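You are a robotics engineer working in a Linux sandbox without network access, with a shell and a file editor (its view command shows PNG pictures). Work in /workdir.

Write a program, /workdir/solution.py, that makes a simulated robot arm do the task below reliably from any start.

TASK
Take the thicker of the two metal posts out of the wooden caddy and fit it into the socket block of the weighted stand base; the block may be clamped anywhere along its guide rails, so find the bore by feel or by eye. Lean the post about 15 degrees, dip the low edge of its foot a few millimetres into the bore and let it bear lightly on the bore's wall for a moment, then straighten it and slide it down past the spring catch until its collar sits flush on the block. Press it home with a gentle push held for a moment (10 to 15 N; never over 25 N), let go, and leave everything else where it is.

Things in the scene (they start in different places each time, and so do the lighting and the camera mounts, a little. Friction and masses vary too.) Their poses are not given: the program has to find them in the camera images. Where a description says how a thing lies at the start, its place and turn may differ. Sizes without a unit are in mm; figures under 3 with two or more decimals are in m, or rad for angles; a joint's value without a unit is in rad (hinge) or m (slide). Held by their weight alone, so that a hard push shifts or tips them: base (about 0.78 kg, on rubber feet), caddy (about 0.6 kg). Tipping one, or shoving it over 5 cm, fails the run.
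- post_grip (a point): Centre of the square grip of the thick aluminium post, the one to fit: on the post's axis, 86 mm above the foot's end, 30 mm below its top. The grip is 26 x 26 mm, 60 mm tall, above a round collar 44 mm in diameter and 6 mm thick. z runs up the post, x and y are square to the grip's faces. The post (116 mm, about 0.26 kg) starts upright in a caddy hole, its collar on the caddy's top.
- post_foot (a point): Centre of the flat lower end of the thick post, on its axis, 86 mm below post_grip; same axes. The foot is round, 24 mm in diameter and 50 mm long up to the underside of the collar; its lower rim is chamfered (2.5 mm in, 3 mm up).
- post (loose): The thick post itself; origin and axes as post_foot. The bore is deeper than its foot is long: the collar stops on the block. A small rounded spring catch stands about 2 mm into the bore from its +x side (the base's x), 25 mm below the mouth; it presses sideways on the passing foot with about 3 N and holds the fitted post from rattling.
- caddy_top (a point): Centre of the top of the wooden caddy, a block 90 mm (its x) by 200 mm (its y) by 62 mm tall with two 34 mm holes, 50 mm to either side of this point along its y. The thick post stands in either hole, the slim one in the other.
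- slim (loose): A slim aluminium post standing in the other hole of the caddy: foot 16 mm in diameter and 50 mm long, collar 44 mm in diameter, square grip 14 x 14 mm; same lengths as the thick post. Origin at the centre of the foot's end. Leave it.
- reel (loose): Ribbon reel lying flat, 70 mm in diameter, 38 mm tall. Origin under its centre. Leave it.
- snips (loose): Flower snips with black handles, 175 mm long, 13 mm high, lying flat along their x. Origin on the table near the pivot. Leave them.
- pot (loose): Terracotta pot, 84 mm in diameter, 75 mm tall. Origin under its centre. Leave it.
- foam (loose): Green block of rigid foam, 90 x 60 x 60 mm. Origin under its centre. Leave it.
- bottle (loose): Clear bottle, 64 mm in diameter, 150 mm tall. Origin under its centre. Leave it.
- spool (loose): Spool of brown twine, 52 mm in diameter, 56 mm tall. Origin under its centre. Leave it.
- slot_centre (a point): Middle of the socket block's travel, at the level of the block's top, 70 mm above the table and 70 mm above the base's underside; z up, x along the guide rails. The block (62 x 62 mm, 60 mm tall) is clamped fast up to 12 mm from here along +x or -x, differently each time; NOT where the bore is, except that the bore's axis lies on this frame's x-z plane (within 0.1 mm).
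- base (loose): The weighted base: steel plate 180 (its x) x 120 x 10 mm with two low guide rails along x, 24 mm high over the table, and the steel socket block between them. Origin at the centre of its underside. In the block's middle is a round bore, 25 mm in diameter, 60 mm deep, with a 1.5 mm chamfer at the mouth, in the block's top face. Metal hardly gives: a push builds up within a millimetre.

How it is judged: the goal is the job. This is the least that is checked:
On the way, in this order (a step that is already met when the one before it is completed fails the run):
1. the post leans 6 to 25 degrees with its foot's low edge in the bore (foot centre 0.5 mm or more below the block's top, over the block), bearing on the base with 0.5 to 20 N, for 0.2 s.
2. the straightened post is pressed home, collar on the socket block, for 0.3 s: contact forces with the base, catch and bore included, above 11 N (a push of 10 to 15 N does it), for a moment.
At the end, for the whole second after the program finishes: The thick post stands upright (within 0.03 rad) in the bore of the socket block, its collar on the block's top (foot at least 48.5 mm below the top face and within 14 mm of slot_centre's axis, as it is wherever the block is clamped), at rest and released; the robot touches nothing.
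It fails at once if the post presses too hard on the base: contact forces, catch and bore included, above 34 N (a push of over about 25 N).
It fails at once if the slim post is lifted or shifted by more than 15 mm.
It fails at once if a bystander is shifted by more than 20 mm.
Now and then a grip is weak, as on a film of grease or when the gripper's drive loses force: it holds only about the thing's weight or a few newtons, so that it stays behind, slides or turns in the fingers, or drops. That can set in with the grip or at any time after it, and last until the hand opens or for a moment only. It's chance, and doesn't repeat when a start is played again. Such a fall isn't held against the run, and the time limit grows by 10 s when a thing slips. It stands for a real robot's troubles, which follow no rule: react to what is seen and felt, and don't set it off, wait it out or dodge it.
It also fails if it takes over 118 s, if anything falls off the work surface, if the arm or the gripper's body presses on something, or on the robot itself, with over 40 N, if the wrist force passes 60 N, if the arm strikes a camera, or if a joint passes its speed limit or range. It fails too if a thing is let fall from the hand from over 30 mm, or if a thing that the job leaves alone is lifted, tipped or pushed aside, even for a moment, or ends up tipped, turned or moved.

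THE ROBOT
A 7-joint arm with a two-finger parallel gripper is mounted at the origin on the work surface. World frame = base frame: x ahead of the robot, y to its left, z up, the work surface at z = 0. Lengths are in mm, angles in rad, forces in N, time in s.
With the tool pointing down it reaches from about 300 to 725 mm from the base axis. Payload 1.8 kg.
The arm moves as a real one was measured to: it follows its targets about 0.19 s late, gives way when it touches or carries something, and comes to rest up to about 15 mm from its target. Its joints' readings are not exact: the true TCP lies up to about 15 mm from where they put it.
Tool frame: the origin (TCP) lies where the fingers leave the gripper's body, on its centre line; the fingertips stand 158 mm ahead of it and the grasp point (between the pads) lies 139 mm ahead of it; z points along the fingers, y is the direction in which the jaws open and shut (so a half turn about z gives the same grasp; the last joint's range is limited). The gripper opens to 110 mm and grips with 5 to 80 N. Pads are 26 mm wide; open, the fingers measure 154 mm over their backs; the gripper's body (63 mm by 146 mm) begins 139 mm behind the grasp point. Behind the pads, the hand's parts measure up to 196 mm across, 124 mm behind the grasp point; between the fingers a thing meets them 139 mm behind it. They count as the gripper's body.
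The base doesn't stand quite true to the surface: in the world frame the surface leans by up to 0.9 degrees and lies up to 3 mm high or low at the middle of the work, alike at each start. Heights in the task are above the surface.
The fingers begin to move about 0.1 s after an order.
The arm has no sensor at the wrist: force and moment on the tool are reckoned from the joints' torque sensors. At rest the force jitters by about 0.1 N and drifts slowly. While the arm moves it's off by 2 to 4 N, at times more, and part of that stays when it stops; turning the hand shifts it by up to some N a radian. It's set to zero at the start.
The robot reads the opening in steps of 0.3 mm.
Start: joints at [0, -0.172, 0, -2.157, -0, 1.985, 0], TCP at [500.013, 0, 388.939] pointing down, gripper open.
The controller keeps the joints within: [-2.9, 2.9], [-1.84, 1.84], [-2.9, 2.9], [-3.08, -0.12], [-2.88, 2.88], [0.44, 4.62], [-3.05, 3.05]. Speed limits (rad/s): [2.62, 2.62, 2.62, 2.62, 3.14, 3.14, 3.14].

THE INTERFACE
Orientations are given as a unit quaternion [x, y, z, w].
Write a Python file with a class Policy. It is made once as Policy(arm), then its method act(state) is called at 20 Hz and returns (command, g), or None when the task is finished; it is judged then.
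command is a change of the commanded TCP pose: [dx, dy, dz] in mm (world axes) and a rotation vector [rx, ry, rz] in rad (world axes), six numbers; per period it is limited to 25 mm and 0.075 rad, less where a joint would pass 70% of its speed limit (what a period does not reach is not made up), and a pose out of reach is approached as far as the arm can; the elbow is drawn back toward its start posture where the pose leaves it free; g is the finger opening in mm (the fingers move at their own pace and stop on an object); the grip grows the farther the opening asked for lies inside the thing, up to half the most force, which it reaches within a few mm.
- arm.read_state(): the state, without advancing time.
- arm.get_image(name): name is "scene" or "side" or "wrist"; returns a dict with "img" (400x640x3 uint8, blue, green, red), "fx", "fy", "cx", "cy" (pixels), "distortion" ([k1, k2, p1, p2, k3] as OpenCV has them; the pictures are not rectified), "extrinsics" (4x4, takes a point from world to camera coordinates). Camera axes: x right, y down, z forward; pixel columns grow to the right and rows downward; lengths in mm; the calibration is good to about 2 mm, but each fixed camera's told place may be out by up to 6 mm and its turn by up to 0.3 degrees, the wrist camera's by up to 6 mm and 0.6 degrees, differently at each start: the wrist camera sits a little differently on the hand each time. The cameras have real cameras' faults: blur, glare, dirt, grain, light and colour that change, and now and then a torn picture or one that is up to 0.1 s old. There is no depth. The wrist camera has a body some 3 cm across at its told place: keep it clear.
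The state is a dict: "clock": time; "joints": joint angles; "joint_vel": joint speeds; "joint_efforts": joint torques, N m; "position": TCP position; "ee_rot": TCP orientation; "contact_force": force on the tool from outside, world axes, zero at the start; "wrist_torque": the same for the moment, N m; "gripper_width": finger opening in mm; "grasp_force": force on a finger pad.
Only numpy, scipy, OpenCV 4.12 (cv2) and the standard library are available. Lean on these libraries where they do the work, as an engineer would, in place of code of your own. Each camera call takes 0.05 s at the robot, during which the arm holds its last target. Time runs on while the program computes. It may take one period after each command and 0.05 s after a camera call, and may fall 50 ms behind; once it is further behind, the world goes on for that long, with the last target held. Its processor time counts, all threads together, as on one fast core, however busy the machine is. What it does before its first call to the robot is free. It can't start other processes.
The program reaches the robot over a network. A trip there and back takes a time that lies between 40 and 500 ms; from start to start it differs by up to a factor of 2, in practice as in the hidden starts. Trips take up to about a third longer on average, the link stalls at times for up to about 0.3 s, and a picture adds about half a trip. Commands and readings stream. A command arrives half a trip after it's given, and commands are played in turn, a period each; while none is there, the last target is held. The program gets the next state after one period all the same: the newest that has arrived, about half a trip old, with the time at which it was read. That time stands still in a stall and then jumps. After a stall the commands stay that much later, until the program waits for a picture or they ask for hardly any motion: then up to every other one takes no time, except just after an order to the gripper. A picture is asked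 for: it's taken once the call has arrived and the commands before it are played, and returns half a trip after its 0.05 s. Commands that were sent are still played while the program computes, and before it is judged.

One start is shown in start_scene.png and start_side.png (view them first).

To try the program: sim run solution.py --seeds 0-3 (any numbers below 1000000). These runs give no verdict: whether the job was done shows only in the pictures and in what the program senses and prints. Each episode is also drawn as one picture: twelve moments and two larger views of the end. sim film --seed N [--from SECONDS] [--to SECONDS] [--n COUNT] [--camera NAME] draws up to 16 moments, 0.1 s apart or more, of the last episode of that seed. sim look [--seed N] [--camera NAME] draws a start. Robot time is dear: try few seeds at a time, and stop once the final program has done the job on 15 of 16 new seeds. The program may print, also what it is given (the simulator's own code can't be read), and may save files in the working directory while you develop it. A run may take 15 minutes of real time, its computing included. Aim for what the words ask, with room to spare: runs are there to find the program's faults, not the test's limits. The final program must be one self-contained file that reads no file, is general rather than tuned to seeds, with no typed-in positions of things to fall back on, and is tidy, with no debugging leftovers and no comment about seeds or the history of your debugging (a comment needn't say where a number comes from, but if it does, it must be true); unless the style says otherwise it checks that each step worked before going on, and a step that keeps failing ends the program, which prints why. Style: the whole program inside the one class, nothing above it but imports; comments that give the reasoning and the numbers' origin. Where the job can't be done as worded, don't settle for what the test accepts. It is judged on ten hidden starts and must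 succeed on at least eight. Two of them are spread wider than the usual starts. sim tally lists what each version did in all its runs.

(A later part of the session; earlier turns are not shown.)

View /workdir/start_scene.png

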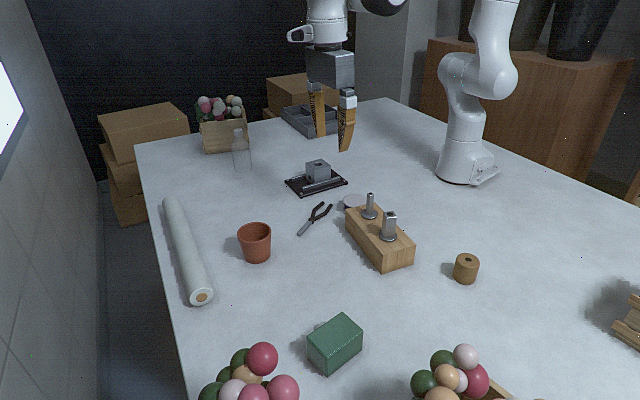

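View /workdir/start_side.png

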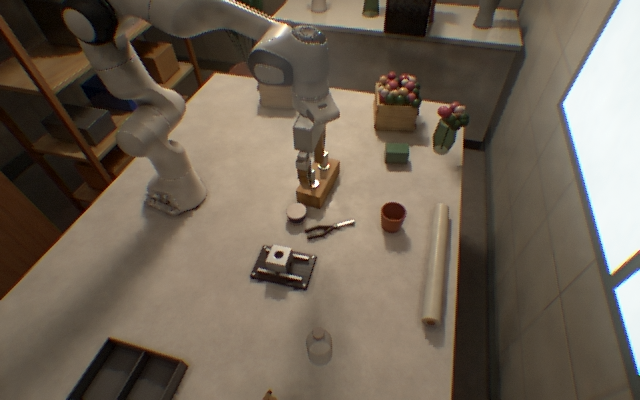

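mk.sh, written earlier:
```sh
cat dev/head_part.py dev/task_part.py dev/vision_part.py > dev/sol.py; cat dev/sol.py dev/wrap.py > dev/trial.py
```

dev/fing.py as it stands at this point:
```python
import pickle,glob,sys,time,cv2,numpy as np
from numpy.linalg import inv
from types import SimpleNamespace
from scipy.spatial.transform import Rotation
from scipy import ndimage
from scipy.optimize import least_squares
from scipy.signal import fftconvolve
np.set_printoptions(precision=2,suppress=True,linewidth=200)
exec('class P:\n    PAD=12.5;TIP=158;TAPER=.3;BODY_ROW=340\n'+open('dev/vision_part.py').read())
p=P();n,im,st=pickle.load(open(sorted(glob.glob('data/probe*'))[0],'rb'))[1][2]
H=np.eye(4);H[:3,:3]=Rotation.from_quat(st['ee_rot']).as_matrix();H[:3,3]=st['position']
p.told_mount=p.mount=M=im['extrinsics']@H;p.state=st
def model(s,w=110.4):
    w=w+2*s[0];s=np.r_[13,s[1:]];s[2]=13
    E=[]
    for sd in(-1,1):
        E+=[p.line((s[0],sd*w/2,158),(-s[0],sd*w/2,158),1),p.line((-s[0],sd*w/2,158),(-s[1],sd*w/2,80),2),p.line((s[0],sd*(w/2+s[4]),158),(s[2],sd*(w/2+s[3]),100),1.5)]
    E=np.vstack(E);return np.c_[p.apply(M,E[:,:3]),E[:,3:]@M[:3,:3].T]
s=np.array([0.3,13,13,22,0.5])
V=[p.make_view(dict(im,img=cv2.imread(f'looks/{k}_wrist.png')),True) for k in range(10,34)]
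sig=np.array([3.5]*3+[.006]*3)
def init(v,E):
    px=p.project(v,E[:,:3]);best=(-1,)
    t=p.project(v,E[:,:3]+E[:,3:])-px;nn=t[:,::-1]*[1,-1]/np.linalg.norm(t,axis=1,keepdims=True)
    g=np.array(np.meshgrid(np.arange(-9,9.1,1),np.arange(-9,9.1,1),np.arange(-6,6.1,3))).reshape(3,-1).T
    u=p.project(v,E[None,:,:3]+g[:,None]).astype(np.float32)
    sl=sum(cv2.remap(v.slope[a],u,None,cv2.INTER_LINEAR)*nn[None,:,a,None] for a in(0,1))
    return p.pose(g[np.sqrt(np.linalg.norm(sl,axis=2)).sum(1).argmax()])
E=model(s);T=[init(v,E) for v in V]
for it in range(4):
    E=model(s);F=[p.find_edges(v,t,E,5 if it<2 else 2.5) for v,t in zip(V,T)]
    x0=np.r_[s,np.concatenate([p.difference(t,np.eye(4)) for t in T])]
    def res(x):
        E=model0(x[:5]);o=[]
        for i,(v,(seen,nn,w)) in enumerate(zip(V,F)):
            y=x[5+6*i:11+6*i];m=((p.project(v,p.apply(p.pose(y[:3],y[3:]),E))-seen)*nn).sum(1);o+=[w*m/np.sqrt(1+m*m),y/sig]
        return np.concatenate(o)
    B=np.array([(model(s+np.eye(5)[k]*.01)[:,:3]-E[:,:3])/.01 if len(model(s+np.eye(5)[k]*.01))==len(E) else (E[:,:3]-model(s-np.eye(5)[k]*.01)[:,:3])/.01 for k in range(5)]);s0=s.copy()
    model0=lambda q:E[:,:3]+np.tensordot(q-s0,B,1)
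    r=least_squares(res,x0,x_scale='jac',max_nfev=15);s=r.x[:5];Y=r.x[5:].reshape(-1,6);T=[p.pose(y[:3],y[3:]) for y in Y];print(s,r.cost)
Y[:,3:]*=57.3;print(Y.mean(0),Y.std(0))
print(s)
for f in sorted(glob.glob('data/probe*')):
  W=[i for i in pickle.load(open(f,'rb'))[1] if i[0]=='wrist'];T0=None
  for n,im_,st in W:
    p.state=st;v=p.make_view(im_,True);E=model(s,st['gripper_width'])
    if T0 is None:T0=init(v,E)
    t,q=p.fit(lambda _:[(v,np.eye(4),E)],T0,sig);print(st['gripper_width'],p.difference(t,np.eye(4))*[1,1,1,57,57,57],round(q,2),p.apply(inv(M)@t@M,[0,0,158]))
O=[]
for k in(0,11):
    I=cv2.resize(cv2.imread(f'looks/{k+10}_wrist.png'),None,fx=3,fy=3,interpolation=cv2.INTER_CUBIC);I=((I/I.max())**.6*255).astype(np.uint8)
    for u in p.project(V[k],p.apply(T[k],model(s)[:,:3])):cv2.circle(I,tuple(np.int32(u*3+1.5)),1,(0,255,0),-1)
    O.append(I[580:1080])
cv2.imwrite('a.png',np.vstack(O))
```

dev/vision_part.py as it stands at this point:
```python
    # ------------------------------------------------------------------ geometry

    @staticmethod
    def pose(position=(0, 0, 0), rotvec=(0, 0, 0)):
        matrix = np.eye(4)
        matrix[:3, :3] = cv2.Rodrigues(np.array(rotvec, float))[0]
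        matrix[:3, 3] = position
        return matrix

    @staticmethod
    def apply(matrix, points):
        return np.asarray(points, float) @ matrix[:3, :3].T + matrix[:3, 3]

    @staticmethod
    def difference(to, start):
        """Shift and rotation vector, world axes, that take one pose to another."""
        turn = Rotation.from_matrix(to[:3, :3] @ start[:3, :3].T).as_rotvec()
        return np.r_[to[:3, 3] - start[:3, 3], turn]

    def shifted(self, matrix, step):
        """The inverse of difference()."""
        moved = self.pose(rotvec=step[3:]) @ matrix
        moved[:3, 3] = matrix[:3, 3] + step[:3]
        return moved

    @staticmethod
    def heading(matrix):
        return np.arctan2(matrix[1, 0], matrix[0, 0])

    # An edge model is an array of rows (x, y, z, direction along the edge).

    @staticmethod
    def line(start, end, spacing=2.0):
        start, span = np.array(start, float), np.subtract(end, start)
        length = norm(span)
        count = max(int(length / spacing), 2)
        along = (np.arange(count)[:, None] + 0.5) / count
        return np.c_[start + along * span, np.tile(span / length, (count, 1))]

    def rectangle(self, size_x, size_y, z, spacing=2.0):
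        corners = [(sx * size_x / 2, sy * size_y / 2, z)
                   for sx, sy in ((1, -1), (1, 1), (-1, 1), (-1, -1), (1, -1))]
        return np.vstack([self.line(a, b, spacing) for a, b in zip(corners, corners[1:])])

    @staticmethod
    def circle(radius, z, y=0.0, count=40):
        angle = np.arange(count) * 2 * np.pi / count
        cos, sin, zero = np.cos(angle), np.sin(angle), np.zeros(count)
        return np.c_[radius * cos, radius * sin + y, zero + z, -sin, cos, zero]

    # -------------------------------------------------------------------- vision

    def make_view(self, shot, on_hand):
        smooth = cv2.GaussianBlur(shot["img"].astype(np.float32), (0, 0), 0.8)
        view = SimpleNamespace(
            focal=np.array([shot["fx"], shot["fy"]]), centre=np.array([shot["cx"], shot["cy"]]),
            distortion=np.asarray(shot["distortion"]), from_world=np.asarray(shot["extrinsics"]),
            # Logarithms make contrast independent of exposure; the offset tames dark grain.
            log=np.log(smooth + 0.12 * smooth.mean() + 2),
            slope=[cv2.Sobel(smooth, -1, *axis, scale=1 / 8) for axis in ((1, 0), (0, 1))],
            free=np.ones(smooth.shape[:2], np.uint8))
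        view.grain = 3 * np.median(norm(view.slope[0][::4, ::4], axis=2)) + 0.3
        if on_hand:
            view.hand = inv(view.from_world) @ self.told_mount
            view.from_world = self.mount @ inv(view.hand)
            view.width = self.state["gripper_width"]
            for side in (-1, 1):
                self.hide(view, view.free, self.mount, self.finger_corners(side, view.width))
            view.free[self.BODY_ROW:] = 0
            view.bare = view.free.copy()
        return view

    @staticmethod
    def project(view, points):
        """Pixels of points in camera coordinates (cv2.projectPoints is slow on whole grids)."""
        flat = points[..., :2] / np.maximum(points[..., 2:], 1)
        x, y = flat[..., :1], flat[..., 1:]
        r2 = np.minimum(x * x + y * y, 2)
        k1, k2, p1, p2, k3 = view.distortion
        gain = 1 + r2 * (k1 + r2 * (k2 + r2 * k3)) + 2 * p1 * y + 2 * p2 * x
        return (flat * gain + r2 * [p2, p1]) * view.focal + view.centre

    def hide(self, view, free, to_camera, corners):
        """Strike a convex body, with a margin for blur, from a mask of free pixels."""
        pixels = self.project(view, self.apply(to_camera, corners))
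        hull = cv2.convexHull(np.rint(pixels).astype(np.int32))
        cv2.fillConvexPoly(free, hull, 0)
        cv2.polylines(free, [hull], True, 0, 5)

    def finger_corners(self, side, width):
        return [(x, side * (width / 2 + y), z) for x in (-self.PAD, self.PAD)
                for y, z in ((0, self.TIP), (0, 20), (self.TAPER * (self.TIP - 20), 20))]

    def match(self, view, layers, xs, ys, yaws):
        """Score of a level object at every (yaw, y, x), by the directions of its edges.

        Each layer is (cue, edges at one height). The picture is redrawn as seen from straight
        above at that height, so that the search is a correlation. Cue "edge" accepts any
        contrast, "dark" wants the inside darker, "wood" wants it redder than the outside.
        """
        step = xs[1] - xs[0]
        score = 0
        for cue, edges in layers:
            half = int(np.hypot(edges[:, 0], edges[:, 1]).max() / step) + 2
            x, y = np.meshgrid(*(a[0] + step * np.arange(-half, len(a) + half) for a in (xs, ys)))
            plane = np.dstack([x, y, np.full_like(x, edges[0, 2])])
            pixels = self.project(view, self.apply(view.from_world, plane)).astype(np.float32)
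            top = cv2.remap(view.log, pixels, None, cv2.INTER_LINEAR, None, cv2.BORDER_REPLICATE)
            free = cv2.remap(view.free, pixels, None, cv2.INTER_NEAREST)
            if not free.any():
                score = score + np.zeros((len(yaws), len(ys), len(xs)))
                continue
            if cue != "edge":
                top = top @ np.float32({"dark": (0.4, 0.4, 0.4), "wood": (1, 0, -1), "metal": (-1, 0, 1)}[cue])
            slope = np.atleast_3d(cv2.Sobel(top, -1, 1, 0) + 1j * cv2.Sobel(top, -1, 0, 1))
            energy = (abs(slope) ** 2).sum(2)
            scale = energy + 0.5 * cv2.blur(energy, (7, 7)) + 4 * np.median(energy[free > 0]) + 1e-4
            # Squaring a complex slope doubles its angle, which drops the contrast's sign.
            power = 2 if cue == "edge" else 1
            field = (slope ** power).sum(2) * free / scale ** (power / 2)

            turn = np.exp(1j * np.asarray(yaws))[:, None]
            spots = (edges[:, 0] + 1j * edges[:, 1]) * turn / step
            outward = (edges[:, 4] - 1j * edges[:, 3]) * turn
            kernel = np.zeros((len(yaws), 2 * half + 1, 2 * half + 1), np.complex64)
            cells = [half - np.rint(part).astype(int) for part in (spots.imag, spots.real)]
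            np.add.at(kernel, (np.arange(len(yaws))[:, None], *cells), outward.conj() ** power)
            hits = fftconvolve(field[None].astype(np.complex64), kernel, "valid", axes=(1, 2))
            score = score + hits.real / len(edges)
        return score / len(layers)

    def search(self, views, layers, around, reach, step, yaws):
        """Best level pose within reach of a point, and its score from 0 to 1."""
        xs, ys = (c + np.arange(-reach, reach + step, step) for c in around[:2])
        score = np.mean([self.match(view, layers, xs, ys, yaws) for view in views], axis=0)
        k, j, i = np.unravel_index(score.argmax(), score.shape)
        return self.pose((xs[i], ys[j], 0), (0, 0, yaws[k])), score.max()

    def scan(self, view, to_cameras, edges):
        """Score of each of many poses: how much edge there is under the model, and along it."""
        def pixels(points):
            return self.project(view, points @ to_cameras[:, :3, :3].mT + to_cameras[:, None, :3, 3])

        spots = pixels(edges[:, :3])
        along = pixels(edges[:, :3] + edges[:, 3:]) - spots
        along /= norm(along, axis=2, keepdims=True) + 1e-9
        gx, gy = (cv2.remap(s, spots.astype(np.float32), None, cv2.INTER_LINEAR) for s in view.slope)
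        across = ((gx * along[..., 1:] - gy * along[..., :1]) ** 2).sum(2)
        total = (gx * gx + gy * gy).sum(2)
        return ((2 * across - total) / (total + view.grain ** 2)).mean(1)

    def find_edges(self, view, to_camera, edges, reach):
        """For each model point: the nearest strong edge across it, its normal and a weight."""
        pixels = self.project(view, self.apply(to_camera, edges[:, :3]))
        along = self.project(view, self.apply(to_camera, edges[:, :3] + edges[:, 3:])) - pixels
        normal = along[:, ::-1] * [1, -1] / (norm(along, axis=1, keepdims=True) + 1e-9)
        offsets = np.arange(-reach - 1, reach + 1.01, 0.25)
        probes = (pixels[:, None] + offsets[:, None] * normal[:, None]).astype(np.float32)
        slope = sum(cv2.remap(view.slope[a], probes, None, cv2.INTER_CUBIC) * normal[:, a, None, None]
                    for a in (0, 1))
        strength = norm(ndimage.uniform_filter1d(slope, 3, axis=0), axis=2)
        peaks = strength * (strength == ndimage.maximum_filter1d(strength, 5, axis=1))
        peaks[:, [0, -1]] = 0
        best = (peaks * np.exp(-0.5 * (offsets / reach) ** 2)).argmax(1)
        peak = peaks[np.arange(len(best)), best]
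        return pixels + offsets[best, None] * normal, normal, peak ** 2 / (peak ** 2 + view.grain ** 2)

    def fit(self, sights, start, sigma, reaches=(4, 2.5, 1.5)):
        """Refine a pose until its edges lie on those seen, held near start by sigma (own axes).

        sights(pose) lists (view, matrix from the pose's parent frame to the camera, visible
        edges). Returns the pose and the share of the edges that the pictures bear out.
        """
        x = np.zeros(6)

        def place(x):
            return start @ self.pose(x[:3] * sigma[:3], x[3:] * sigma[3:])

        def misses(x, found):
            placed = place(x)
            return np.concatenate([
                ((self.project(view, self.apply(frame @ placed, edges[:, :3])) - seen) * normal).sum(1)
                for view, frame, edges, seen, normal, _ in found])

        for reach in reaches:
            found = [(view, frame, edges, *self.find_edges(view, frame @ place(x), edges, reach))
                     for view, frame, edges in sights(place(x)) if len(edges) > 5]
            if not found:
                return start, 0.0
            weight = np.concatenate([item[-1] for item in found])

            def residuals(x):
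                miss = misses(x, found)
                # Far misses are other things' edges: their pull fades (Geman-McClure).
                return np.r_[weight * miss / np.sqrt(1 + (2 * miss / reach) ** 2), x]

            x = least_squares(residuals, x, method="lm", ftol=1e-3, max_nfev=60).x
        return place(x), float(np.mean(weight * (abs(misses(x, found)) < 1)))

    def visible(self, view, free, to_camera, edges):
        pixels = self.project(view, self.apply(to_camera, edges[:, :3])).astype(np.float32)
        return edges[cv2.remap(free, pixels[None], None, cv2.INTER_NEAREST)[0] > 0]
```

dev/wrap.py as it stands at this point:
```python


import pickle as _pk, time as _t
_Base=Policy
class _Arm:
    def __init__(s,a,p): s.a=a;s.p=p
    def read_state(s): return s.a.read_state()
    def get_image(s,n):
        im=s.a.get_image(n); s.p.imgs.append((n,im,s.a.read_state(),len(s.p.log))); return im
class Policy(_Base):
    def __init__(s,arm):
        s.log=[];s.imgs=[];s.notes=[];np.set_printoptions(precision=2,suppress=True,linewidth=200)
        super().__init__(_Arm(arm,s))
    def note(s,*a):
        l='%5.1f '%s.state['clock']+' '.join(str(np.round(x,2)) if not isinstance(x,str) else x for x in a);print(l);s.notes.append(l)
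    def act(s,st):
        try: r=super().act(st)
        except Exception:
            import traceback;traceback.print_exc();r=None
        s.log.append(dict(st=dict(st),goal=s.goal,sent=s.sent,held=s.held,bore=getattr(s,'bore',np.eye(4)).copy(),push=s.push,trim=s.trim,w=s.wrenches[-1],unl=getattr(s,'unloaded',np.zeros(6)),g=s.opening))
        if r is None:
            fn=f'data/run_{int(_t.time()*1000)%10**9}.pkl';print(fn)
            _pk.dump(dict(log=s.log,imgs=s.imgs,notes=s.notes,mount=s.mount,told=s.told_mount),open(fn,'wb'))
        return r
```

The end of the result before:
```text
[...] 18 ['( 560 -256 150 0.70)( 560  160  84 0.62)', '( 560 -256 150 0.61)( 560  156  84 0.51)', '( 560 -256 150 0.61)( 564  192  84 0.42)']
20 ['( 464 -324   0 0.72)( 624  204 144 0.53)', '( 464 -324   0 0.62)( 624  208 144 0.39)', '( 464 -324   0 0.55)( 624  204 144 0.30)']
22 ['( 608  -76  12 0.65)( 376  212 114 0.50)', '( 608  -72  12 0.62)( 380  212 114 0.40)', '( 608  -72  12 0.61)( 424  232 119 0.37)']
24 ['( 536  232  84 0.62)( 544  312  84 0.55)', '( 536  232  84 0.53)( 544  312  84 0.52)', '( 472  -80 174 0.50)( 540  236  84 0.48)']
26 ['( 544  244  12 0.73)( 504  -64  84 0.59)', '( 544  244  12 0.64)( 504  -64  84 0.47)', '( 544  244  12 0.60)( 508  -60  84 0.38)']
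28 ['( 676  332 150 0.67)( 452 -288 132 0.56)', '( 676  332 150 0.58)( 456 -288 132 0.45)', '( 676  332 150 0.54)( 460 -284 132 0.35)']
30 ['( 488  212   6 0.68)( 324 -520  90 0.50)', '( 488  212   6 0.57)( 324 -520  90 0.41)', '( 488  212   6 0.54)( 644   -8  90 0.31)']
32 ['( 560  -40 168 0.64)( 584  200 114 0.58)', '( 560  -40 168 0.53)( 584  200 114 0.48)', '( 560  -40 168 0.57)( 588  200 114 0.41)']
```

```bash
cd /workdir; cat > dev/head_part.py <<'E'
from types import SimpleNamespace

import cv2
import numpy as np
from numpy.linalg import inv, norm, pinv
from scipy import ndimage
from scipy.optimize import least_squares
from scipy.signal import fftconvolve
from scipy.spatial.transform import Rotation


class Policy:
    """Takes the thick post from the caddy and fits it, lean first, into the socket block.

    The joint readings are up to 15 mm out, so every fine position is taken from the wrist
    camera close up, post and bore in the same picture, and the block's height is felt.
    The job is written as generators: each yield is one control period. Poses are 4x4
    matrices in mm. A post's frame is post_grip's: centre of the grip, z up the post.
    """

    PERIOD = 0.05

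    # Sizes from the task's description.
    TIP, PAD = 158.0, 13.0                          # fingertips ahead of the TCP; half a pad
    GRIP, TOP, COLLAR, FOOT = 26.0, 30.0, -30.0, -86.0    # grip's side; heights on the post
    FOOT_LENGTH, FOOT_FLAT = 50.0, 9.5              # FOOT_FLAT: radius inside the chamfer
    CADDY_TOP, BLOCK_TOP = 62.0, 70.0
    WEIGHT = 2.55                                   # 0.26 kg

    # Sizes measured in wrist pictures.
    TAPER = 0.47        # a finger thickens by this much per mm back from its tip
    BODY_ROW = 335      # the gripper's body may fill the picture below this row
    BEVEL = 1.0         # the top faces of the posts and of the block end this far inside
    DISC = 0.29         # radius of the dark disc on a post's top, over the grip's side

    # Choices.
    OPEN, SHUT = 60.0, 14.0     # 17 mm to spare on each side; full force, yet none on the slim post
    TIP_CLEARANCE = 9.0         # above the collar: depth by eye is only good to some 4 mm
    LEAN = np.radians(15)
    DIP = 3.0                   # foot's centre below the mouth; at this lean it wedges at about 7
    BEARING = 2.5               # on the bore's wall; the base weighs 7.6 N and must not skid
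    PRESS = 12.5                # the middle of 10 to 15 N

    # The arm as a spring with dry friction in its joints. These values reproduce its
    # recorded answers to test moves; LINKS is the Franka geometry (a, d, quarter turns).
    LINKS = ((0, 0.333, 0), (0, 0, -1), (0, 0.316, 1), (0.0825, 0, 1),
             (-0.0825, 0.384, -1), (0, 0, 1), (0.088, 0, 1))
    JOINT_SPRING = np.array([40, 30, 50, 25, 35, 25, 10.0])     # N m / rad
    TOOL_SPRING = np.array([400, 400, 400, 15, 15, 15.0])       # N / m, N m / rad
    FRICTION = np.array([0.7, 1.2, 0.6, 1.1, 0.9, 0.7, 0.4])    # N m
    DITHER = FRICTION * [1, 1, 1, 1, -1, -1, 0.7]   # signs that shake the post's foot little
    LAG = 12                    # periods from a command to seeing its effect: link plus arm
    METRES = np.array([1e-3, 1e-3, 1e-3, 1, 1, 1])

    class Setback(Exception):
        """A step failed while the post is supported or out of the hand: let go and start over."""

    def __init__(self, arm):
        self.arm = arm
        self.steps = None
        self.wrenches = []
        self.opening = 110.0
        self.trim = np.zeros(6)     # integrated pose error
        self.push = np.zeros(3)     # force to exert with the post's foot
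        self.tracking = True        # False in contact, where a pose error must not be fought
        self.still = False          # True pauses the dither
        self.held = None            # the post's pose in the hand
        self.bore = None            # at the mouth; z up, x away from the robot
        self.dipped = False         # the leaning step is done and the foot is in the bore
        self.depth_slack = 0.0      # how well the foot's depth in the bore is known

    def act(self, state):
        self.read(state)
        if self.steps is None:
            self.goal = self.sent = self.hand
            self.goals = [self.goal]
            self.steps = self.job()
        try:
            if self.held is not None and state["gripper_width"] < self.GRIP - 7:
                self.held = None
                self.steps.throw(self.Setback("the post slipped out of the fingers"))
            else:
                next(self.steps)
        except StopIteration:
            return None
        except (RuntimeError, self.Setback) as reason:
            print(f"Stopped: {reason}.")
            return None
        return self.command(), self.opening

    def read(self, state):
        self.state = state
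        self.hand = self.pose(state["position"], Rotation.from_quat(state["ee_rot"]).as_rotvec())
        force = np.asarray(state["contact_force"])
        moment = state["wrist_torque"] - np.cross(self.hand[:3, 2] * 0.139, force)  #DEV
        self.wrenches.append(np.r_[force, moment])

    def note(self, *a):  #DEV
        pass  #DEV

E
cat > dev/task_part.py <<'E'
    # ------------------------------------------------------------------- the job

    def job(self):
        yield from self.survey()
        post = yield from self.choose_post()
        for _ in range(5):
            try:
                yield from self.grasp(post)
                if not self.dipped:
                    yield from self.lift()
                    yield from self.carry()
                    yield from self.enter()
                yield from self.press()
                yield from self.finish()
                print("Done: the post is seated in the bore and released.")
                return
            except self.Setback as reason:
                print(f"Setback: {reason}.")
                post = yield from self.regroup()
        raise RuntimeError("five attempts failed")

    def survey(self):
        """Calibrate the wrist camera and list likely places of the caddy and the base."""
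        first = self.arm.get_image("wrist")
        self.told_mount = self.mount = first["extrinsics"] @ self.hand
        # From 520 mm up the wrist camera overlooks the whole reach.
        yield from self.move(self.downward((430, 0, 520), 0), speed=220)
        yield from self.rest()
        second = self.arm.get_image("wrist")
        self.calibrate([self.make_view(shot, True) for shot in (first, second)])
        views = [self.make_view(second, True)]
        views += [self.make_view(self.arm.get_image(name), False) for name in ("scene", "side")]
        plate = self.rectangle(180, 120, 8)
        self.caddies = self.locate(views, self.caddy_layers())
        self.bases = self.locate(views, [("dark", plate), ("edge", plate),
                                         ("edge", self.rectangle(61, 61, self.BLOCK_TOP))])

    def choose_post(self):
        """Look down on the caddy and tell the thick post from the slim one."""
        self.opening = 100.0
        for guess in self.caddies:
            above = self.downward(guess[:3, 3] + [0, 0, 370], self.facing(guess, np.pi))
            # The camera is 66 mm ahead of the TCP; this puts the caddy clear of the fingers.
            yield from self.move(above @ self.pose((-75, 0, 0)), speed=250)
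            for _ in range(2):
                view = yield from self.look()
                yaws = self.heading(guess) + np.radians(np.arange(-12, 13, 1.5))
                caddy, score = self.search(view, self.caddy_layers(), guess[:3, 3], 54, 1.5, yaws)
                holes = [self.apply(caddy, (0, y, 0)) for y in (-50, 50)]
                top, yaws = self.CADDY_TOP + 66, np.radians(np.arange(0, 90, 5))
                thick, slim = ([self.search(view, self.post_layers(side, top), hole, 12, 0.6, yaws)
                                for hole in holes] for side in (self.GRIP, 14))
                # Each hole holds one of the two, so both holes vote.
                votes = [thick[0][1] + slim[1][1], thick[1][1] + slim[0][1]]
                self.note('caddy', caddy[:3, 3], np.degrees(self.heading(caddy)), score, [t[1] for t in thick], [t[1] for t in slim])  #DEV
                if score > 0.25 and abs(votes[0] - votes[1]) > 0.08:
                    # The caddy is dark too, but the base cannot stand where it does.
                    self.bases = [b for b in self.bases if norm((b - caddy)[:2, 3]) > 100]
                    self.home = thick[np.argmax(votes)][0] @ self.pose((0, 0, top - self.TOP))
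                    return self.home
        raise RuntimeError("cannot make out the caddy and its two posts")

    def grasp(self, post):
        """Close in on a standing post, correcting by eye above it and again around it."""
        self.opening = self.OPEN
        yield from self.move(self.grasp_pose(post, 80), speed=120)
        post = yield from self.observe(lambda view: self.see_standing_post(view, post, 8), "the post")
        yield from self.move(self.grasp_pose(post, 62), speed=60)
        yield from self.move(self.grasp_pose(post, 4), speed=60, guarded=True)
        post = yield from self.observe(lambda view: self.see_standing_post(view, post, 4), "the post")
        yield from self.move(self.grasp_pose(post), speed=30)
        yield from self.settle(1.2)
        yield from self.close()
        # The pads centre the post and square it; along them it stays as it stood.
        seen = inv(self.hand) @ post
        pitch = np.arctan2(seen[0, 2], -seen[2, 2])
        self.held = self.pose((seen[0, 3], 0, seen[2, 3]), (0, -pitch, 0)) @ self.downward((0, 0, 0), 0)
        yield from self.check_hold()

    def close(self):
        self.opening, self.tracking = self.SHUT, False
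        yield from self.wait(1.2)
        width, force = self.state["gripper_width"], self.state["grasp_force"]
        self.note('grip', width, force)  #DEV
        # The pads give about 1 mm each at the full 40 N.
        if not self.GRIP - 5 < width < self.GRIP + 3 or force < 20:
            raise self.Setback(f"a poor grip, {width:.1f} mm wide with {force:.0f} N")

    def lift(self):
        """Lift while the foot is still in its hole, see that the post came along, then clear."""
        self.stood = self.hand @ self.held
        self.tracking = True
        yield from self.move(self.raised(32), speed=60)
        _, slid = yield from self.check_hold()
        if slid > 3:
            self.tracking = False
            yield from self.move(self.stood @ inv(self.held), speed=40)
            yield from self.wait(0.6)
            raise self.Setback(f"the post slid {slid:.0f} mm in the fingers")
        # 145 mm in all takes the foot about 30 mm over the slim post's top.
        yield from self.move(self.raised(113), speed=130)

    def carry(self):
        """Bring the post over the base and find the block on it."""
        for base in self.bases:
            self.block = base @ self.pose((0, 0, self.BLOCK_TOP))
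            x, y = base[:2, 3]
            self.bore = self.pose((x, y, self.BLOCK_TOP), (0, 0, np.arctan2(y, x)))
            yield from self.move(self.at_bore(forward=-55, up=95), speed=200)
            if (yield from self.find_block(45, 5)):
                self.bases = [base]
                return
        raise RuntimeError("cannot make out the socket block")

    def enter(self):
        for _ in range(3):
            entered = ((yield from self.feel_block()) and (yield from self.dip())
                       and (yield from self.slide()))
            if entered:
                return
            print("The post did not go in; backing out.")
            self.push, self.tracking, self.dipped = np.zeros(3), False, False
            yield from self.move(self.raised(25 - self.foot_in_bore()[2]), speed=40)
            self.tracking = True
        raise RuntimeError("the post would not enter the bore")

    def feel_block(self):
        """Set the leaning foot's low edge down beside the bore, and look again from there."""
        # The top face runs from 14 to 31 mm off the bore's axis; aim the low edge between.
        beside = dict(forward=-22.5, side=-self.FOOT_FLAT, lean=self.LEAN)
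        yield from self.move(self.at_bore(up=32, **beside), speed=70)
        if not (yield from self.find_block(12, 5)):
            return False
        yield from self.move(self.at_bore(up=20, **beside), speed=30)
        yield from self.settle(1.5)
        if not (yield from self.touch_down(40)):
            return False
        view, _ = yield from self.check_hold()
        self.note('touch', self.foot_in_bore(), self.felt())  #DEV
        self.block[2, 3] = self.foot()[2] - self.FOOT_FLAT * np.sin(self.LEAN)
        self.depth_slack = 2.0
        if not (self.see_block(view, 10, 0.1) or (yield from self.find_block(10, 0.1))):
            return False
        yield from self.move(self.at_bore(up=8, **beside), speed=40)
        self.tracking = True
        return True

    def touch_down(self, travel):
        """Go down at 10 mm/s until the hand stays behind its goal.

        The force reading is 2 to 4 N off in motion, but the arm is a spring of about
        0.55 N/mm, so a lasting lag is the surer sign of a light touch.
        """
        self.tracking = False
        for _ in range(round(travel / 0.5)):
            self.goal = self.raised(-0.5)
            yield
            if self.hand[2, 3] - self.goals[-self.LAG][2, 3] > 2.5:
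                yield from self.wait(0.7)
                if self.hand[2, 3] - self.goal[2, 3] > 4.5:
                    return True
        return False

    def dip(self):
        """Dip the low edge into the bore and bear on the wall on that side."""
        # Leaning, the foot has a mm of play either way about a point 1 mm off the axis.
        yield from self.move(self.at_bore(side=-1, up=6, lean=self.LEAN), speed=30)
        yield from self.settle(0.8)
        self.note('hover', self.foot_in_bore(), self.felt(1))  #DEV
        yield from self.move(self.at_bore(side=-1, up=-self.DIP, lean=self.LEAN), speed=10)
        self.tracking = False
        yield from self.wait(0.7)
        self.note('dipped', self.foot_in_bore(), self.felt())  #DEV
        yield from self.ramp(self.bore[:3, :3] @ [0, self.BEARING, -0.5])
        yield from self.wait(1.2)
        self.note('bearing', self.foot_in_bore(), self.felt(.4))  #DEV
        yield from self.check_hold(fine=False)
        # With no wall to stop it, this push would carry the foot some 8 mm aside.
        forward, side, up = self.foot_in_bore()
        self.dipped = up < -1.5 and np.hypot(forward, side) < 4.5
        return self.dipped

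    def slide(self):
        """Straighten about the foot, then slide down past the catch at 15 mm/s."""
        self.push = np.array([0, 0, -1.0])
        yield from self.move(self.at_bore(up=-6), speed=22)
        yield from self.wait(0.6)
        self.note('straight', self.foot_in_bore(), self.felt())  #DEV
        for count in range(62):
            # A lag of 22 mm is the 9 mm due to the speed plus a push of 7 N.
            if self.hand[2, 3] - self.goal[2, 3] < 22:
                self.goal = self.raised(-0.75)
            if count > 20:
                self.give_way()
            yield
        for _ in range(self.LAG + 6):
            self.give_way()
            yield
        self.note('slid', self.foot_in_bore(), self.felt())  #DEV
        if self.foot_in_bore()[2] > -20:
            yield from self.check_hold(fine=False)
        return self.foot_in_bore()[2] < -20

    def give_way(self, along=0.0):
        """Let the goal follow the hand: the bore knows its place and tilt better than we do."""
        tip = self.pose(self.working_point())
        gap = self.difference(self.hand @ tip, self.goal @ tip) * [0.04, 0.04, along, 0.04, 0.04, 0]
        gap[2] = max(gap[2], -0.5)
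        self.goal = self.shifted(self.goal @ tip, gap) @ inv(tip)

    def press(self):
        """Press home, hold, and check the force and the depth."""
        yield from self.ramp([0, 0, -self.PRESS - self.WEIGHT], yielding=True)
        for _ in range(20):
            self.give_way(0.1)
            yield
        # The spring model and the force reading are each good to about 1 N: meet halfway.
        self.push[2] -= np.clip((self.PRESS - self.felt(0.4)[2]) / 2, -1.5, 1.5)
        yield from self.wait(0.4)
        yield from self.check_hold(fine=False)
        force, depth = self.felt()[2], -self.foot_in_bore()[2]
        self.note('pressed', self.foot_in_bore(), self.felt(), self.push[2] + self.WEIGHT, self.hand[2, 3] - self.goal[2, 3])  #DEV
        yield from self.ramp([0, 0, -self.WEIGHT], rate=20)
        if force < 9 or depth < self.FOOT_LENGTH - self.depth_slack:
            raise self.Setback(f"not pressed home, {depth:.1f} mm deep with {force:.1f} N")

    def finish(self):
        """Let go, rise, and see that the post stayed in the bore."""
        left = self.hand @ self.held
        yield from self.let_go()
        post = yield from self.observe(lambda view: self.see_standing_post(view, left, 3), "the post")
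        if norm(post[:2, 3] - left[:2, 3]) > 8 or self.state["grasp_force"] > 1:
            raise self.Setback("the post moved when it was let go")

    def let_go(self):
        self.opening, self.push, self.held, self.still = self.OPEN, np.zeros(3), None, False
        yield from self.wait(0.9)
        self.note('released', self.felt())  #DEV
        self.goal, self.tracking = self.hand, True
        yield from self.move(self.goal @ self.pose((0, 0, -80)), speed=90)

    def regroup(self):
        """After a setback: open the hand, rise and find out where the post stands now."""
        yield from self.let_go()
        places = [self.home]
        if self.bore is not None:
            places.append(self.bore @ self.pose((0, 0, -self.FOOT - self.FOOT_LENGTH + 8)))
        self.depth_slack = 5.0
        for place in sorted(places, key=lambda p: norm((p - self.hand)[:2, 3])):
            height = self.grasp_pose(place, 90)[2, 3]
            yield from self.move(self.raised(max(height - self.goal[2, 3], 0)), speed=120)
            yield from self.move(self.grasp_pose(place, 90), speed=200)
            post = self.see_standing_post((yield from self.look()), place, 12, turn=45)
            if post is not None:
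                self.dipped = self.dipped and place is not self.home
                return post
        self.dipped = False
        raise RuntimeError("the post is lost")

    # --------------------------------------------------------- poses for the job

    def downward(self, position, yaw):
        return self.pose(position, (0, 0, yaw)) @ self.pose(rotvec=(np.pi, 0, 0))

    def facing(self, thing, symmetry):
        """Of a thing's equivalent yaws, the one that points most nearly away from the robot."""
        radial = np.arctan2(thing[1, 3], thing[0, 3])
        return radial + (self.heading(thing) - radial + symmetry / 2) % symmetry - symmetry / 2

    def grasp_pose(self, post, above=0.0):
        height = self.COLLAR + self.TIP_CLEARANCE + self.TIP + above
        return self.downward(post[:3, 3] + [0, 0, height], self.facing(post, np.pi / 2))

    def raised(self, height):
        return self.pose((0, 0, height)) @ self.goal

    def at_bore(self, forward=0.0, side=0.0, up=0.0, lean=0.0):
        """The hand's pose that puts the foot's centre here, the post leaning toward +side.

        That is the way the jaws close, so the pads, not friction, hold the lean.
        """
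        foot = self.bore @ self.pose((forward, side, up), (-lean, 0, 0))
        return foot @ self.pose((0, 0, -self.FOOT)) @ inv(self.held)

    def foot(self):
        return self.apply(self.hand @ self.held, (0, 0, self.FOOT))

    def foot_in_bore(self):
        return self.apply(inv(self.bore), self.foot())

    def felt(self, seconds=0.2):
        return np.mean(self.wrenches[-round(seconds / self.PERIOD):], axis=0)

    # ---------------------------------------------------------- seeing the things

    def look(self):
        yield from self.rest()
        shot = self.arm.get_image("wrist")
        self.read(self.arm.read_state())
        return self.make_view(shot, True)

    def observe(self, measure, what):
        """Measure in a fresh wrist picture; a spoilt picture gets two more tries."""
        for _ in range(3):
            result = measure((yield from self.look()))
            if result is not None:
                return result
        raise self.Setback(f"cannot make out {what}")

    def calibrate(self, views):
        """Correct the wrist camera's told mount by the outlines of the open fingers."""
        half = views[0].width / 2 + 0.4     # the gap looks that much wider than it reads
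        edges = []
        for side in (-1, 1):
            front, back = (self.PAD, side * half, self.TIP), (-self.PAD, side * half, self.TIP)
            outer = (self.PAD, side * (half + 58 * self.TAPER), self.TIP - 58)
            edges += [self.line(front, back, 1), self.line(front, outer, 1.5),
                      self.line(back, (-self.PAD, side * half, 80))]
        edges = np.vstack(edges)
        edges = np.c_[self.apply(self.told_mount, edges[:, :3]), edges[:, 3:] @ self.told_mount[:3, :3].T]
        # The mount is out by up to 6 mm and 0.6 degrees, some 9 mm at the fingertips.
        shifts = np.array([self.pose((x, y, z)) for x in range(-9, 10) for y in range(-9, 10)
                           for z in (-5, 0, 5)])
        rough = shifts[sum(self.scan(view, shifts, edges) for view in views).argmax()]
        fix, support = self.fit(lambda _: [(view, np.eye(4), edges) for view in views],
                                rough, (4, 4, 4, 0.006, 0.006, 0.006))
        self.note('mount', self.difference(fix, np.eye(4)), support)  #DEV
        if support < 0.3:
            raise RuntimeError("the wrist camera cannot make out the fingers")
        self.mount = fix @ self.told_mount

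    def locate(self, views, layers):
        """The three best separate places for a thing within the arm's reach, best first."""
        xs, ys = np.arange(160, 780, 4.0), np.arange(-560, 560, 4.0)
        yaws = np.radians(np.arange(0, 180, 6))
        # The cameras disagree by several mm, so each one's peaks are widened before adding.
        score = sum(ndimage.maximum_filter(self.match(view, layers, xs, ys, yaws), (1, 3, 3))
                    for view in views)
        x, y = np.meshgrid(xs, ys)
        score[:, (np.hypot(x, y) < 280) | (np.hypot(x, y) > 780)] = 0
        places = []
        for _ in range(3):
            k, j, i = np.unravel_index(score.argmax(), score.shape)
            places.append(self.pose((xs[i], ys[j], 0), (0, 0, yaws[k])))
            self.note('locate', xs[i], ys[j], np.degrees(yaws[k]), score.max() / 3)  #DEV
            score[:, np.hypot(x - xs[i], y - ys[j]) < 70] = 0
        return places

    def caddy_layers(self):
        top = self.rectangle(90, 200, self.CADDY_TOP)
        collars = np.vstack([self.circle(22, self.CADDY_TOP + 6, y) for y in (-50, 50)])
        return [("wood", top), ("edge", top), ("metal", collars)]

    def post_layers(self, side, top):
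        face = side - 2 * self.BEVEL
        return [("dark", self.circle(self.DISC * side, top)),
                ("edge", self.rectangle(face, face, top, 1)), ("edge", self.circle(22, top - 62))]

    def post_sight(self, view, frame, post):
        """The post's edges that this view can show, in the form that fit() takes."""
        to_camera, free = frame @ post, view.bare.copy()
        face = self.GRIP - 2 * self.BEVEL
        top = np.vstack([self.circle(self.DISC * self.GRIP, self.TOP, count=60),
                         self.rectangle(face, face, self.TOP)])
        top = self.visible(view, free, to_camera, top)
        self.hide(view, free, to_camera, self.box(self.GRIP / 2, self.COLLAR, self.TOP))
        # The collar's upper and lower rims blur into one edge, taken at half its thickness.
        collar = self.visible(view, free, to_camera, self.circle(22, self.COLLAR - 3, count=90))
        return view, frame, np.vstack([top, collar])

    def see_standing_post(self, view, guess, depth_sigma, turn=21):
        yaws = self.heading(guess) + np.radians(np.arange(-turn, turn + 1, 3))
        layers = self.post_layers(self.GRIP, guess[2, 3] + self.TOP)[:2]
        post, score = self.search(view, layers, guess[:3, 3], 16, 0.5, yaws)
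        post[2, 3] = guess[2, 3]
        post, support = self.fit(lambda p: [self.post_sight(view, view.from_world, p)], post,
                                 (5, 5, depth_sigma, 0.02, 0.02, 0.1))
        self.note('post', post[:3, 3], np.degrees(post[:2, 2]), np.degrees(self.heading(post)), score, support)  #DEV
        return post if score > 0.38 and support > 0.35 else None

    def see_held_post(self, view):
        """The post's pose in the hand; between the pads it can only slide and pitch."""
        edges = self.post_sight(view, self.mount, self.held)[2]

        def best_of(xs, ys, slides, pitches):
            tries = np.array([self.held @ self.pose((x, y, -slide), (0, pitch, 0))
                              for x in xs for y in ys for slide in slides for pitch in pitches])
            start = tries[self.scan(view, self.mount @ tries, edges).argmax()]
            return self.fit(lambda p: [self.post_sight(view, self.mount, p)], start,
                            (1.5, 1, 2, 0.006, 0.012, 0.02), (3, 2, 1.5))

        held, support = best_of((-1, 0, 1), (-1, 0, 1), np.arange(-10, 11), (0,))
        if support < 0.65:
            wide = best_of((-6, -4, -2, 0, 2, 4, 6), (0,), np.arange(-24, 45, 1.5), np.arange(-0.3, 0.31, 0.03))
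            if wide[1] > support + 0.08:
                held, support = wide
        self.note('held', held[:3, 3], np.degrees(held[:2, 2]), 'foot', self.apply(held, (0, 0, self.FOOT)), support)  #DEV
        return held if support > 0.35 else None

    def check_hold(self, fine=True):
        """Look at the post in the hand. Returns the view and how far the post has moved.

        Once the block has been felt, the pose that it was felt with is the best there is for
        depth, so with fine=False only a real slip is taken over.
        """
        for _ in range(2):
            view = yield from self.look()
            held = self.see_held_post(view)
            if held is not None:
                break
        else:
            held = self.held    # the finger opening still says that it is there
        # Depth by eye wavers with the light; the bearings of the top and the collar do not.
        marks = [(0, 0, self.TOP), (22, 0, self.COLLAR)]
        before, after = (self.project(view, self.apply(self.mount @ p, marks)) for p in (self.held, held))
        slipped = norm(after - before, axis=1).max() > 3
        moved = norm(self.apply(held, marks) - self.apply(self.held, marks), axis=1).max() * slipped
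        if slipped:
            self.depth_slack = 5.0
            self.note('SLIP', moved)  #DEV
        if fine or slipped:
            self.held = held
        bulk = np.vstack([self.circle(22, self.COLLAR - 6)[:, :3], self.box(self.GRIP / 2, self.COLLAR, self.TOP)])
        self.hide(view, view.free, self.mount @ self.held, bulk)
        return view, moved

    def see_block(self, view, reach, depth_sigma):
        """Update the block and the bore from a view; False if they cannot be made out."""
        top, face = self.block[2, 3], 62 - 1.5 * self.BEVEL     # the bevel shows in part
        # The mouth's edge is somewhere on the chamfer, 12.5 to 14 mm out, as the light falls.
        layers = [("dark", self.circle(13.2, top)), ("edge", self.rectangle(face, face, top, 1))]
        yaws = self.heading(self.block) + np.radians(np.arange(-12, 13, 2))
        block, score = self.search(view, layers, self.block[:3, 3], reach, 0.7, yaws)
        block[2, 3] = top
        edges = np.vstack([self.rectangle(face, face, 0), self.circle(13.2, -0.7, count=60)])
        block, support = self.fit(
            lambda b: [(view, view.from_world, self.visible(view, view.free, view.from_world @ b, edges))],
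            block, (5, 5, depth_sigma, 0.005, 0.005, 0.05), (3, 2, 1.5))
        self.note('block', block[:3, 3], np.degrees(self.heading(block)), score, support)  #DEV
        if score < 0.3 or support < 0.3:
            return False
        self.block, self.bore[:3, 3] = block, block[:3, 3]
        return True

    def find_block(self, reach, depth_sigma):
        for _ in range(2):
            view, _ = yield from self.check_hold()
            if self.see_block(view, reach, depth_sigma):
                return True
        return False

    # -------------------------------------------------------------------- motion

    def wait(self, seconds):
        for _ in range(round(seconds / self.PERIOD)):
            yield

    def rest(self):
        """Let the arm catch up and the dither die away, for a sharp picture."""
        yield from self.wait(0.3)
        self.still = True
        yield from self.wait(0.35)
        self.still = False

    def working_point(self):
        """In the hand's frame: the post's foot, or else the fingertips."""
        if self.held is None:
            return np.array([0, 0, self.TIP])
        return self.apply(self.held, (0, 0, self.FOOT))

    def move(self, target, speed, guarded=False):
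        """Ease the goal to a pose, the working point going straight at a mean speed in mm/s."""
        tip = self.pose(self.working_point())
        start, before = self.goal @ tip, self.felt()
        step = self.difference(target @ tip, start)
        length = max(norm(step[:3]), 220 * norm(step[3:]))      # the foot is 220 mm from the TCP
        count = int(length / speed / self.PERIOD) + 6
        for share in (1 - np.cos(np.linspace(0, np.pi, count + 1)[1:])) / 2:
            self.goal = self.shifted(start, step * share) @ inv(tip)
            yield
            if guarded and self.felt()[2] - before[2] > 9:
                self.goal = self.hand
                raise self.Setback("the fingers met something on the way down")

    def settle(self, tolerance):
        """Give the servo up to 3 s to bring the working point within tolerance of its goal."""
        tip, errors = self.working_point(), []
        for _ in range(60):
            errors.append(norm(self.apply(self.goal, tip) - self.apply(self.hand, tip)))
            if len(errors) > self.LAG and np.mean(errors[-4:]) < tolerance:
                break
            yield
        self.note('settle', len(errors) * .05, errors[-1])  #DEV

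    def ramp(self, force, rate=8.0, yielding=False):
        """Change the push at a rate in N/s, slowly enough that a sudden slip is no blow."""
        count = int(norm(force - self.push) / rate / self.PERIOD) + 2
        for self.push in np.linspace(self.push, force, count):
            if yielding:
                self.give_way(0.1)
            yield

    def jacobian(self):
        frame, axes, origins = np.eye(4), [], []
        for (length, offset, twist), angle in zip(self.LINKS, self.state["joints"]):
            frame = (frame @ self.pose((length, 0, 0), (twist * np.pi / 2, 0, 0))
                     @ self.pose((0, 0, offset), (0, 0, angle)))
            axes.append(frame[:3, 2])
            origins.append(frame[:3, 3])
        return np.vstack([np.cross(axes, self.hand[:3, 3] / 1000 - origins).T, np.transpose(axes)])

    def feedback(self):
        """A mild PI correction, against the goal of LAG periods ago; it fades in fast moves."""
        if not self.tracking:
            return self.trim
        before, due, after = (self.goals[max(len(self.goals) - 1 - self.LAG + k, 0)] for k in (-4, 0, 4))
        error = self.difference(due, self.hand)
        error *= min(1, 8 / (norm(error[:3]) + 1e-9))
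        error /= 1 + (norm(after[:3, 3] - before[:3, 3]) / 6) ** 2
        if not self.still:
            limit = np.array([25, 25, 25, 0.06, 0.06, 0.06])
            self.trim = np.clip(self.trim + 0.5 * self.PERIOD * error, -limit, limit)
        return self.trim + 0.5 * error

    def command(self):
        """The step to send: the goal, plus the spring's stretch for the torques that we want.

        Friction alone would leave the foot some 5 mm off. A joint that should move gets its
        friction paid; one that should not gets a 5 Hz dither of about the same size, which
        keeps it from sticking and shakes the foot by some tenths of a mm.
        """
        self.goals.append(self.goal)
        jacobian = self.jacobian()
        to_joints = pinv(jacobian)
        velocity = self.difference(self.goal, self.goals[-2]) * self.METRES / self.PERIOD
        moving = np.tanh(to_joints @ velocity / 0.03)
        torque = 0.75 * self.FRICTION * moving
        if not self.still:
            # Under the friction in contact, so that it does not tap; none in fast moves.
            strength = (1.2 if self.tracking else 0.85) * np.clip(2 - norm(velocity[:3]) / 0.06, 0, 1)
            sign = 1 if len(self.goals) % 4 < 2 else -1
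            torque += sign * strength * self.DITHER * (1 - 0.6 * abs(moving))
        if self.held is not None:
            # The post's centre of mass is 23 mm below the grip's centre.
            for height, force in ((-23, [0, 0, self.WEIGHT]), (self.FOOT, self.push)):
                lever = self.hand[:3, :3] @ self.apply(self.held, (0, 0, height)) / 1000
                torque += jacobian.T @ np.r_[force, np.cross(lever, force)]
        spring = np.diag(self.JOINT_SPRING) + jacobian.T * self.TOOL_SPRING @ jacobian
        offset = jacobian @ np.linalg.solve(spring, torque) / self.METRES + self.feedback()

        # What the controller clips is lost for good, so keep inside its limits ourselves.
        step = self.difference(self.shifted(self.goal, offset), self.sent)
        step /= max(1, norm(step[:3]) / 24.9, norm(step[3:]) / 0.0745,
                    abs(to_joints @ (step * self.METRES)).max() / 0.07)
        self.sent = self.shifted(self.sent, step)
        return step

E
python3 - <<'E'
s=open('dev/vision_part.py').read()
s=s.replace("def search(self, views,","def search(self, view,").replace("score = np.mean([self.match(view, layers, xs, ys, yaws) for view in views], axis=0)","score = self.match(view, layers, xs, ys, yaws)")
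s=s.replace('''    # An edge model is''','''    @staticmethod
    def box(half, bottom, top):
        return np.array([(x, y, z) for x in (-half, half) for y in (-half, half) for z in (bottom, top)])

    # An edge model is''')
open('dev/vision_part.py','w').write(s)
s=open('dev/wrap.py').read()
s=s.replace("bore=getattr(s,'bore',np.eye(4)).copy(),push=s.push","bore=np.eye(4) if s.bore is None else s.bore.copy(),push=s.push.copy()")
open('dev/wrap.py','w').write(s)
E
sh dev/mk.sh; sim run dev/trial.py --seeds 21; sim run dev/trial.py --seeds 28
```

```text
seed 21: ran (55.94 s, 2.63 s of it while the program computed)
  peaks (forces smoothed over 0.04 s; joint_speed as a share of its limit): {'wrist_N': 13.64, 'joint_speed': 0.18}
  printed:
      1.9 mount [-1.48 -1.14 -2.   -0.    0.01 -0.  ] 0.98
      1.9 locate 548.0 -300.0 162.0 0.5
      1.9 locate 572.0 -208.0 162.0 0.34
      1.9 locate 512.0 -380.0 162.0 0.27
      1.9 locate 644.0 264.0 150.0 0.41
      1.9 locate 516.0 -344.0 72.0 0.31
      1.9 locate 548.0 -260.0 72.0 0.3
      7.1 caddy [ 546.5 -300.     0. ] 159.0 0.51 [0.31 0.56] [0.46 0.26]
      9.6 post [ 529.81 -346.91  114.99] [0.27 1.07] 81.86 0.67 0.77
     12.5 post [ 530.98 -345.63  118.05] [1.11 0.78] 81.03 0.69 0.66
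     13.5 settle 0.65 0.36
     14.7 grip 24.75 39.36
     15.8 held [ -0.13  -0.32 138.15] [1.12 0.17] foot [ -1.81  -0.57 224.13] 0.53
     17.9 held [  0.52  -0.47 135.74] [1.37 0.22] foot [ -1.55  -0.8  221.71] 0.51
     23.7 held [  1.07  -0.16 134.27] [ 1.14 -0.07] foot [ -0.64  -0.06 220.25] 0.78
     23.7 block [659.29 260.07  82.16] 151.1 0.67 0.67
     26.1 held [  0.06  -0.06 137.39] [ 0.73 -0.35] foot [ -1.04   0.46 223.38] 0.64
     26.1 block [658.44 264.12  73.78] 150.86 0.7 0.7
     28.0 settle 0.65 1.03
     31.3 held [ -0.34   0.13 138.81] [ 0.48 -0.73] foot [ -1.07   1.23 224.8 ] 0.73
     31.3 touch [-20.35 -11.75  11.45] [ 1.25 -1.01  0.58  0.62  0.53  0.04]
     31.3 block [656.77 266.14  82.77] 150.86 0.55 0.66
     34.2 settle 1.1 0.61
     34.2 hover [-0.38 -0.77  6.42] [ 0.46  0.51 -2.04  0.62  0.31 -0.06]
     36.0 dipped [-1.16 -1.63 -1.84] [ 0.25  0.53 -1.03  0.41  0.73 -0.28]
     37.7 bearing [-1.84 -0.59 -2.82] [ 0.58 -1.46 -0.07  0.01  0.58 -0.2 ]
     38.7 held [ -1.05   0.15 140.66] [ 0.66 -0.96] foot [ -2.04   1.59 226.65] 0.7
     42.1 straight [-2.45 -4.12 -9.93] [ 0.05  0.31 -1.91 -0.37  0.39 -0.17]
     46.2 slid [ -3.22  -3.82 -50.03] [ 1.16  0.68 -0.43 -0.26  0.29 -0.15]
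     50.5 held [ -0.75   0.11 139.7 ] [ 0.36 -0.87] foot [ -1.29   1.42 225.69] 0.81
     50.5 pressed [ -4.02  -3.82 -50.98] [-0.7   0.65 12.6  -0.17  0.32 -0.09] -12.78 -0.12
     52.1 released [ 0.8   0.29  0.03 -0.07  0.14 -0.07]
     54.5 post [656.27 263.   117.84] [-0.62  0.42] 23.29 0.7 0.71
    Done: the post is seated in the bore and released.
    data/run_224638657.pkl
seed 21 drawn, picture: /workdir/pics/film_6_21.png
1 run
seed 28: ran (57.03 s, 1.91 s of it while the program computed)
  peaks (forces smoothed over 0.04 s; joint_speed as a share of its limit): {'wrist_N': 12.55, 'joint_speed': 0.41}
  printed:
      1.9 mount [-2.78 -1.63  1.44  0.01 -0.    0.  ] 0.89
      1.9 locate 476.0 -216.0 42.0 0.57
      1.9 locate 540.0 -284.0 42.0 0.3
      1.9 locate 416.0 -148.0 42.0 0.28
      1.9 locate 636.0 332.0 150.0 0.41
      1.9 locate 484.0 -232.0 132.0 0.3
      1.9 locate 432.0 -172.0 132.0 0.27
      7.1 caddy [ 486.5 -228.     0. ] 45.0 0.65 [0.61 0.27] [0.29 0.53]
     11.1 post [ 520.29 -258.94  103.79] [-1.16  1.84] 53.39 0.71 0.87
     13.9 post [ 520.02 -257.1   104.42] [-1.18  1.7 ] 54.75 0.72 0.67
     15.0 settle 0.65 0.4
     16.2 grip 24.21 39.94
     17.3 held [  1.46  -0.28 130.3 ] [-1.53 -0.  ] foot [  3.75  -0.28 216.27] 0.78
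     19.1 held [  2.37  -0.18 127.46] [-1.04 -0.18] foot [  3.94   0.09 213.44] 0.79
     24.5 held [  3.13  -0.08 125.77] [-1.06 -0.33] foot [  4.73   0.41 211.75] 0.82
     24.5 block [654.88 323.58  81.58] 147.17 0.64 0.94
     26.9 held [  2.79  -0.07 126.29] [-0.76 -0.48] foot [  3.93   0.64 212.28] 0.7
     26.9 block [653.85 327.41  82.74] 147.14 0.66 0.93
     28.2 settle 0.65 0.89
     32.6 held [  2.39  -0.06 126.85] [-0.41 -0.53] foot [  3.     0.74 212.85] 0.69
     32.6 touch [-21.21 -10.13   1.82] [ 0.53  1.81  1.49 -0.04  0.46  0.12]
     32.6 block [653.08 327.9   82.1 ] 147.39 0.52 0.92
     35.5 settle 1.25 0.67
     35.5 hover [-0.57 -0.79  6.28] [-1.18  0.73 -3.21  0.51 -0.    0.1 ]
     37.4 dipped [-1.19 -1.4  -1.6 ] [-0.28  1.34 -1.71  0.06  0.38  0.12]
     39.0 bearing [-1.95  0.01 -3.  ] [ 0.94  0.24 -1.78 -0.42  0.34  0.14]
     40.0 held [  2.6   -0.01 126.21] [-0.3  -0.61] foot [  3.05   0.91 212.2 ] 0.76
     43.5 straight [ -2.53  -3.1  -10.42] [-0.81  0.5  -3.23 -0.39  0.14  0.14]
     47.5 slid [ -3.41  -2.65 -49.33] [-0.33 -0.4   0.57 -0.03 -0.28 -0.06]
     51.8 held [  2.26  -0.02 126.79] [-0.25 -0.79] foot [  2.63   1.16 212.78] 0.82
     51.8 pressed [ -4.04  -2.65 -50.96] [-1.38 -0.03 13.07 -0.07  0.07 -0.07] -12.5 -0.11
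     53.4 released [-0.37 -0.77  0.18  0.25 -0.14 -0.12]
     55.5 post [651.85 324.8  117.09] [-0.73  1.93] 27.7 0.61 0.87
    Done: the post is seated in the bore and released.
    data/run_224704337.pkl
seed 28 drawn, picture: /workdir/pics/film_7_28.png
1 run
```

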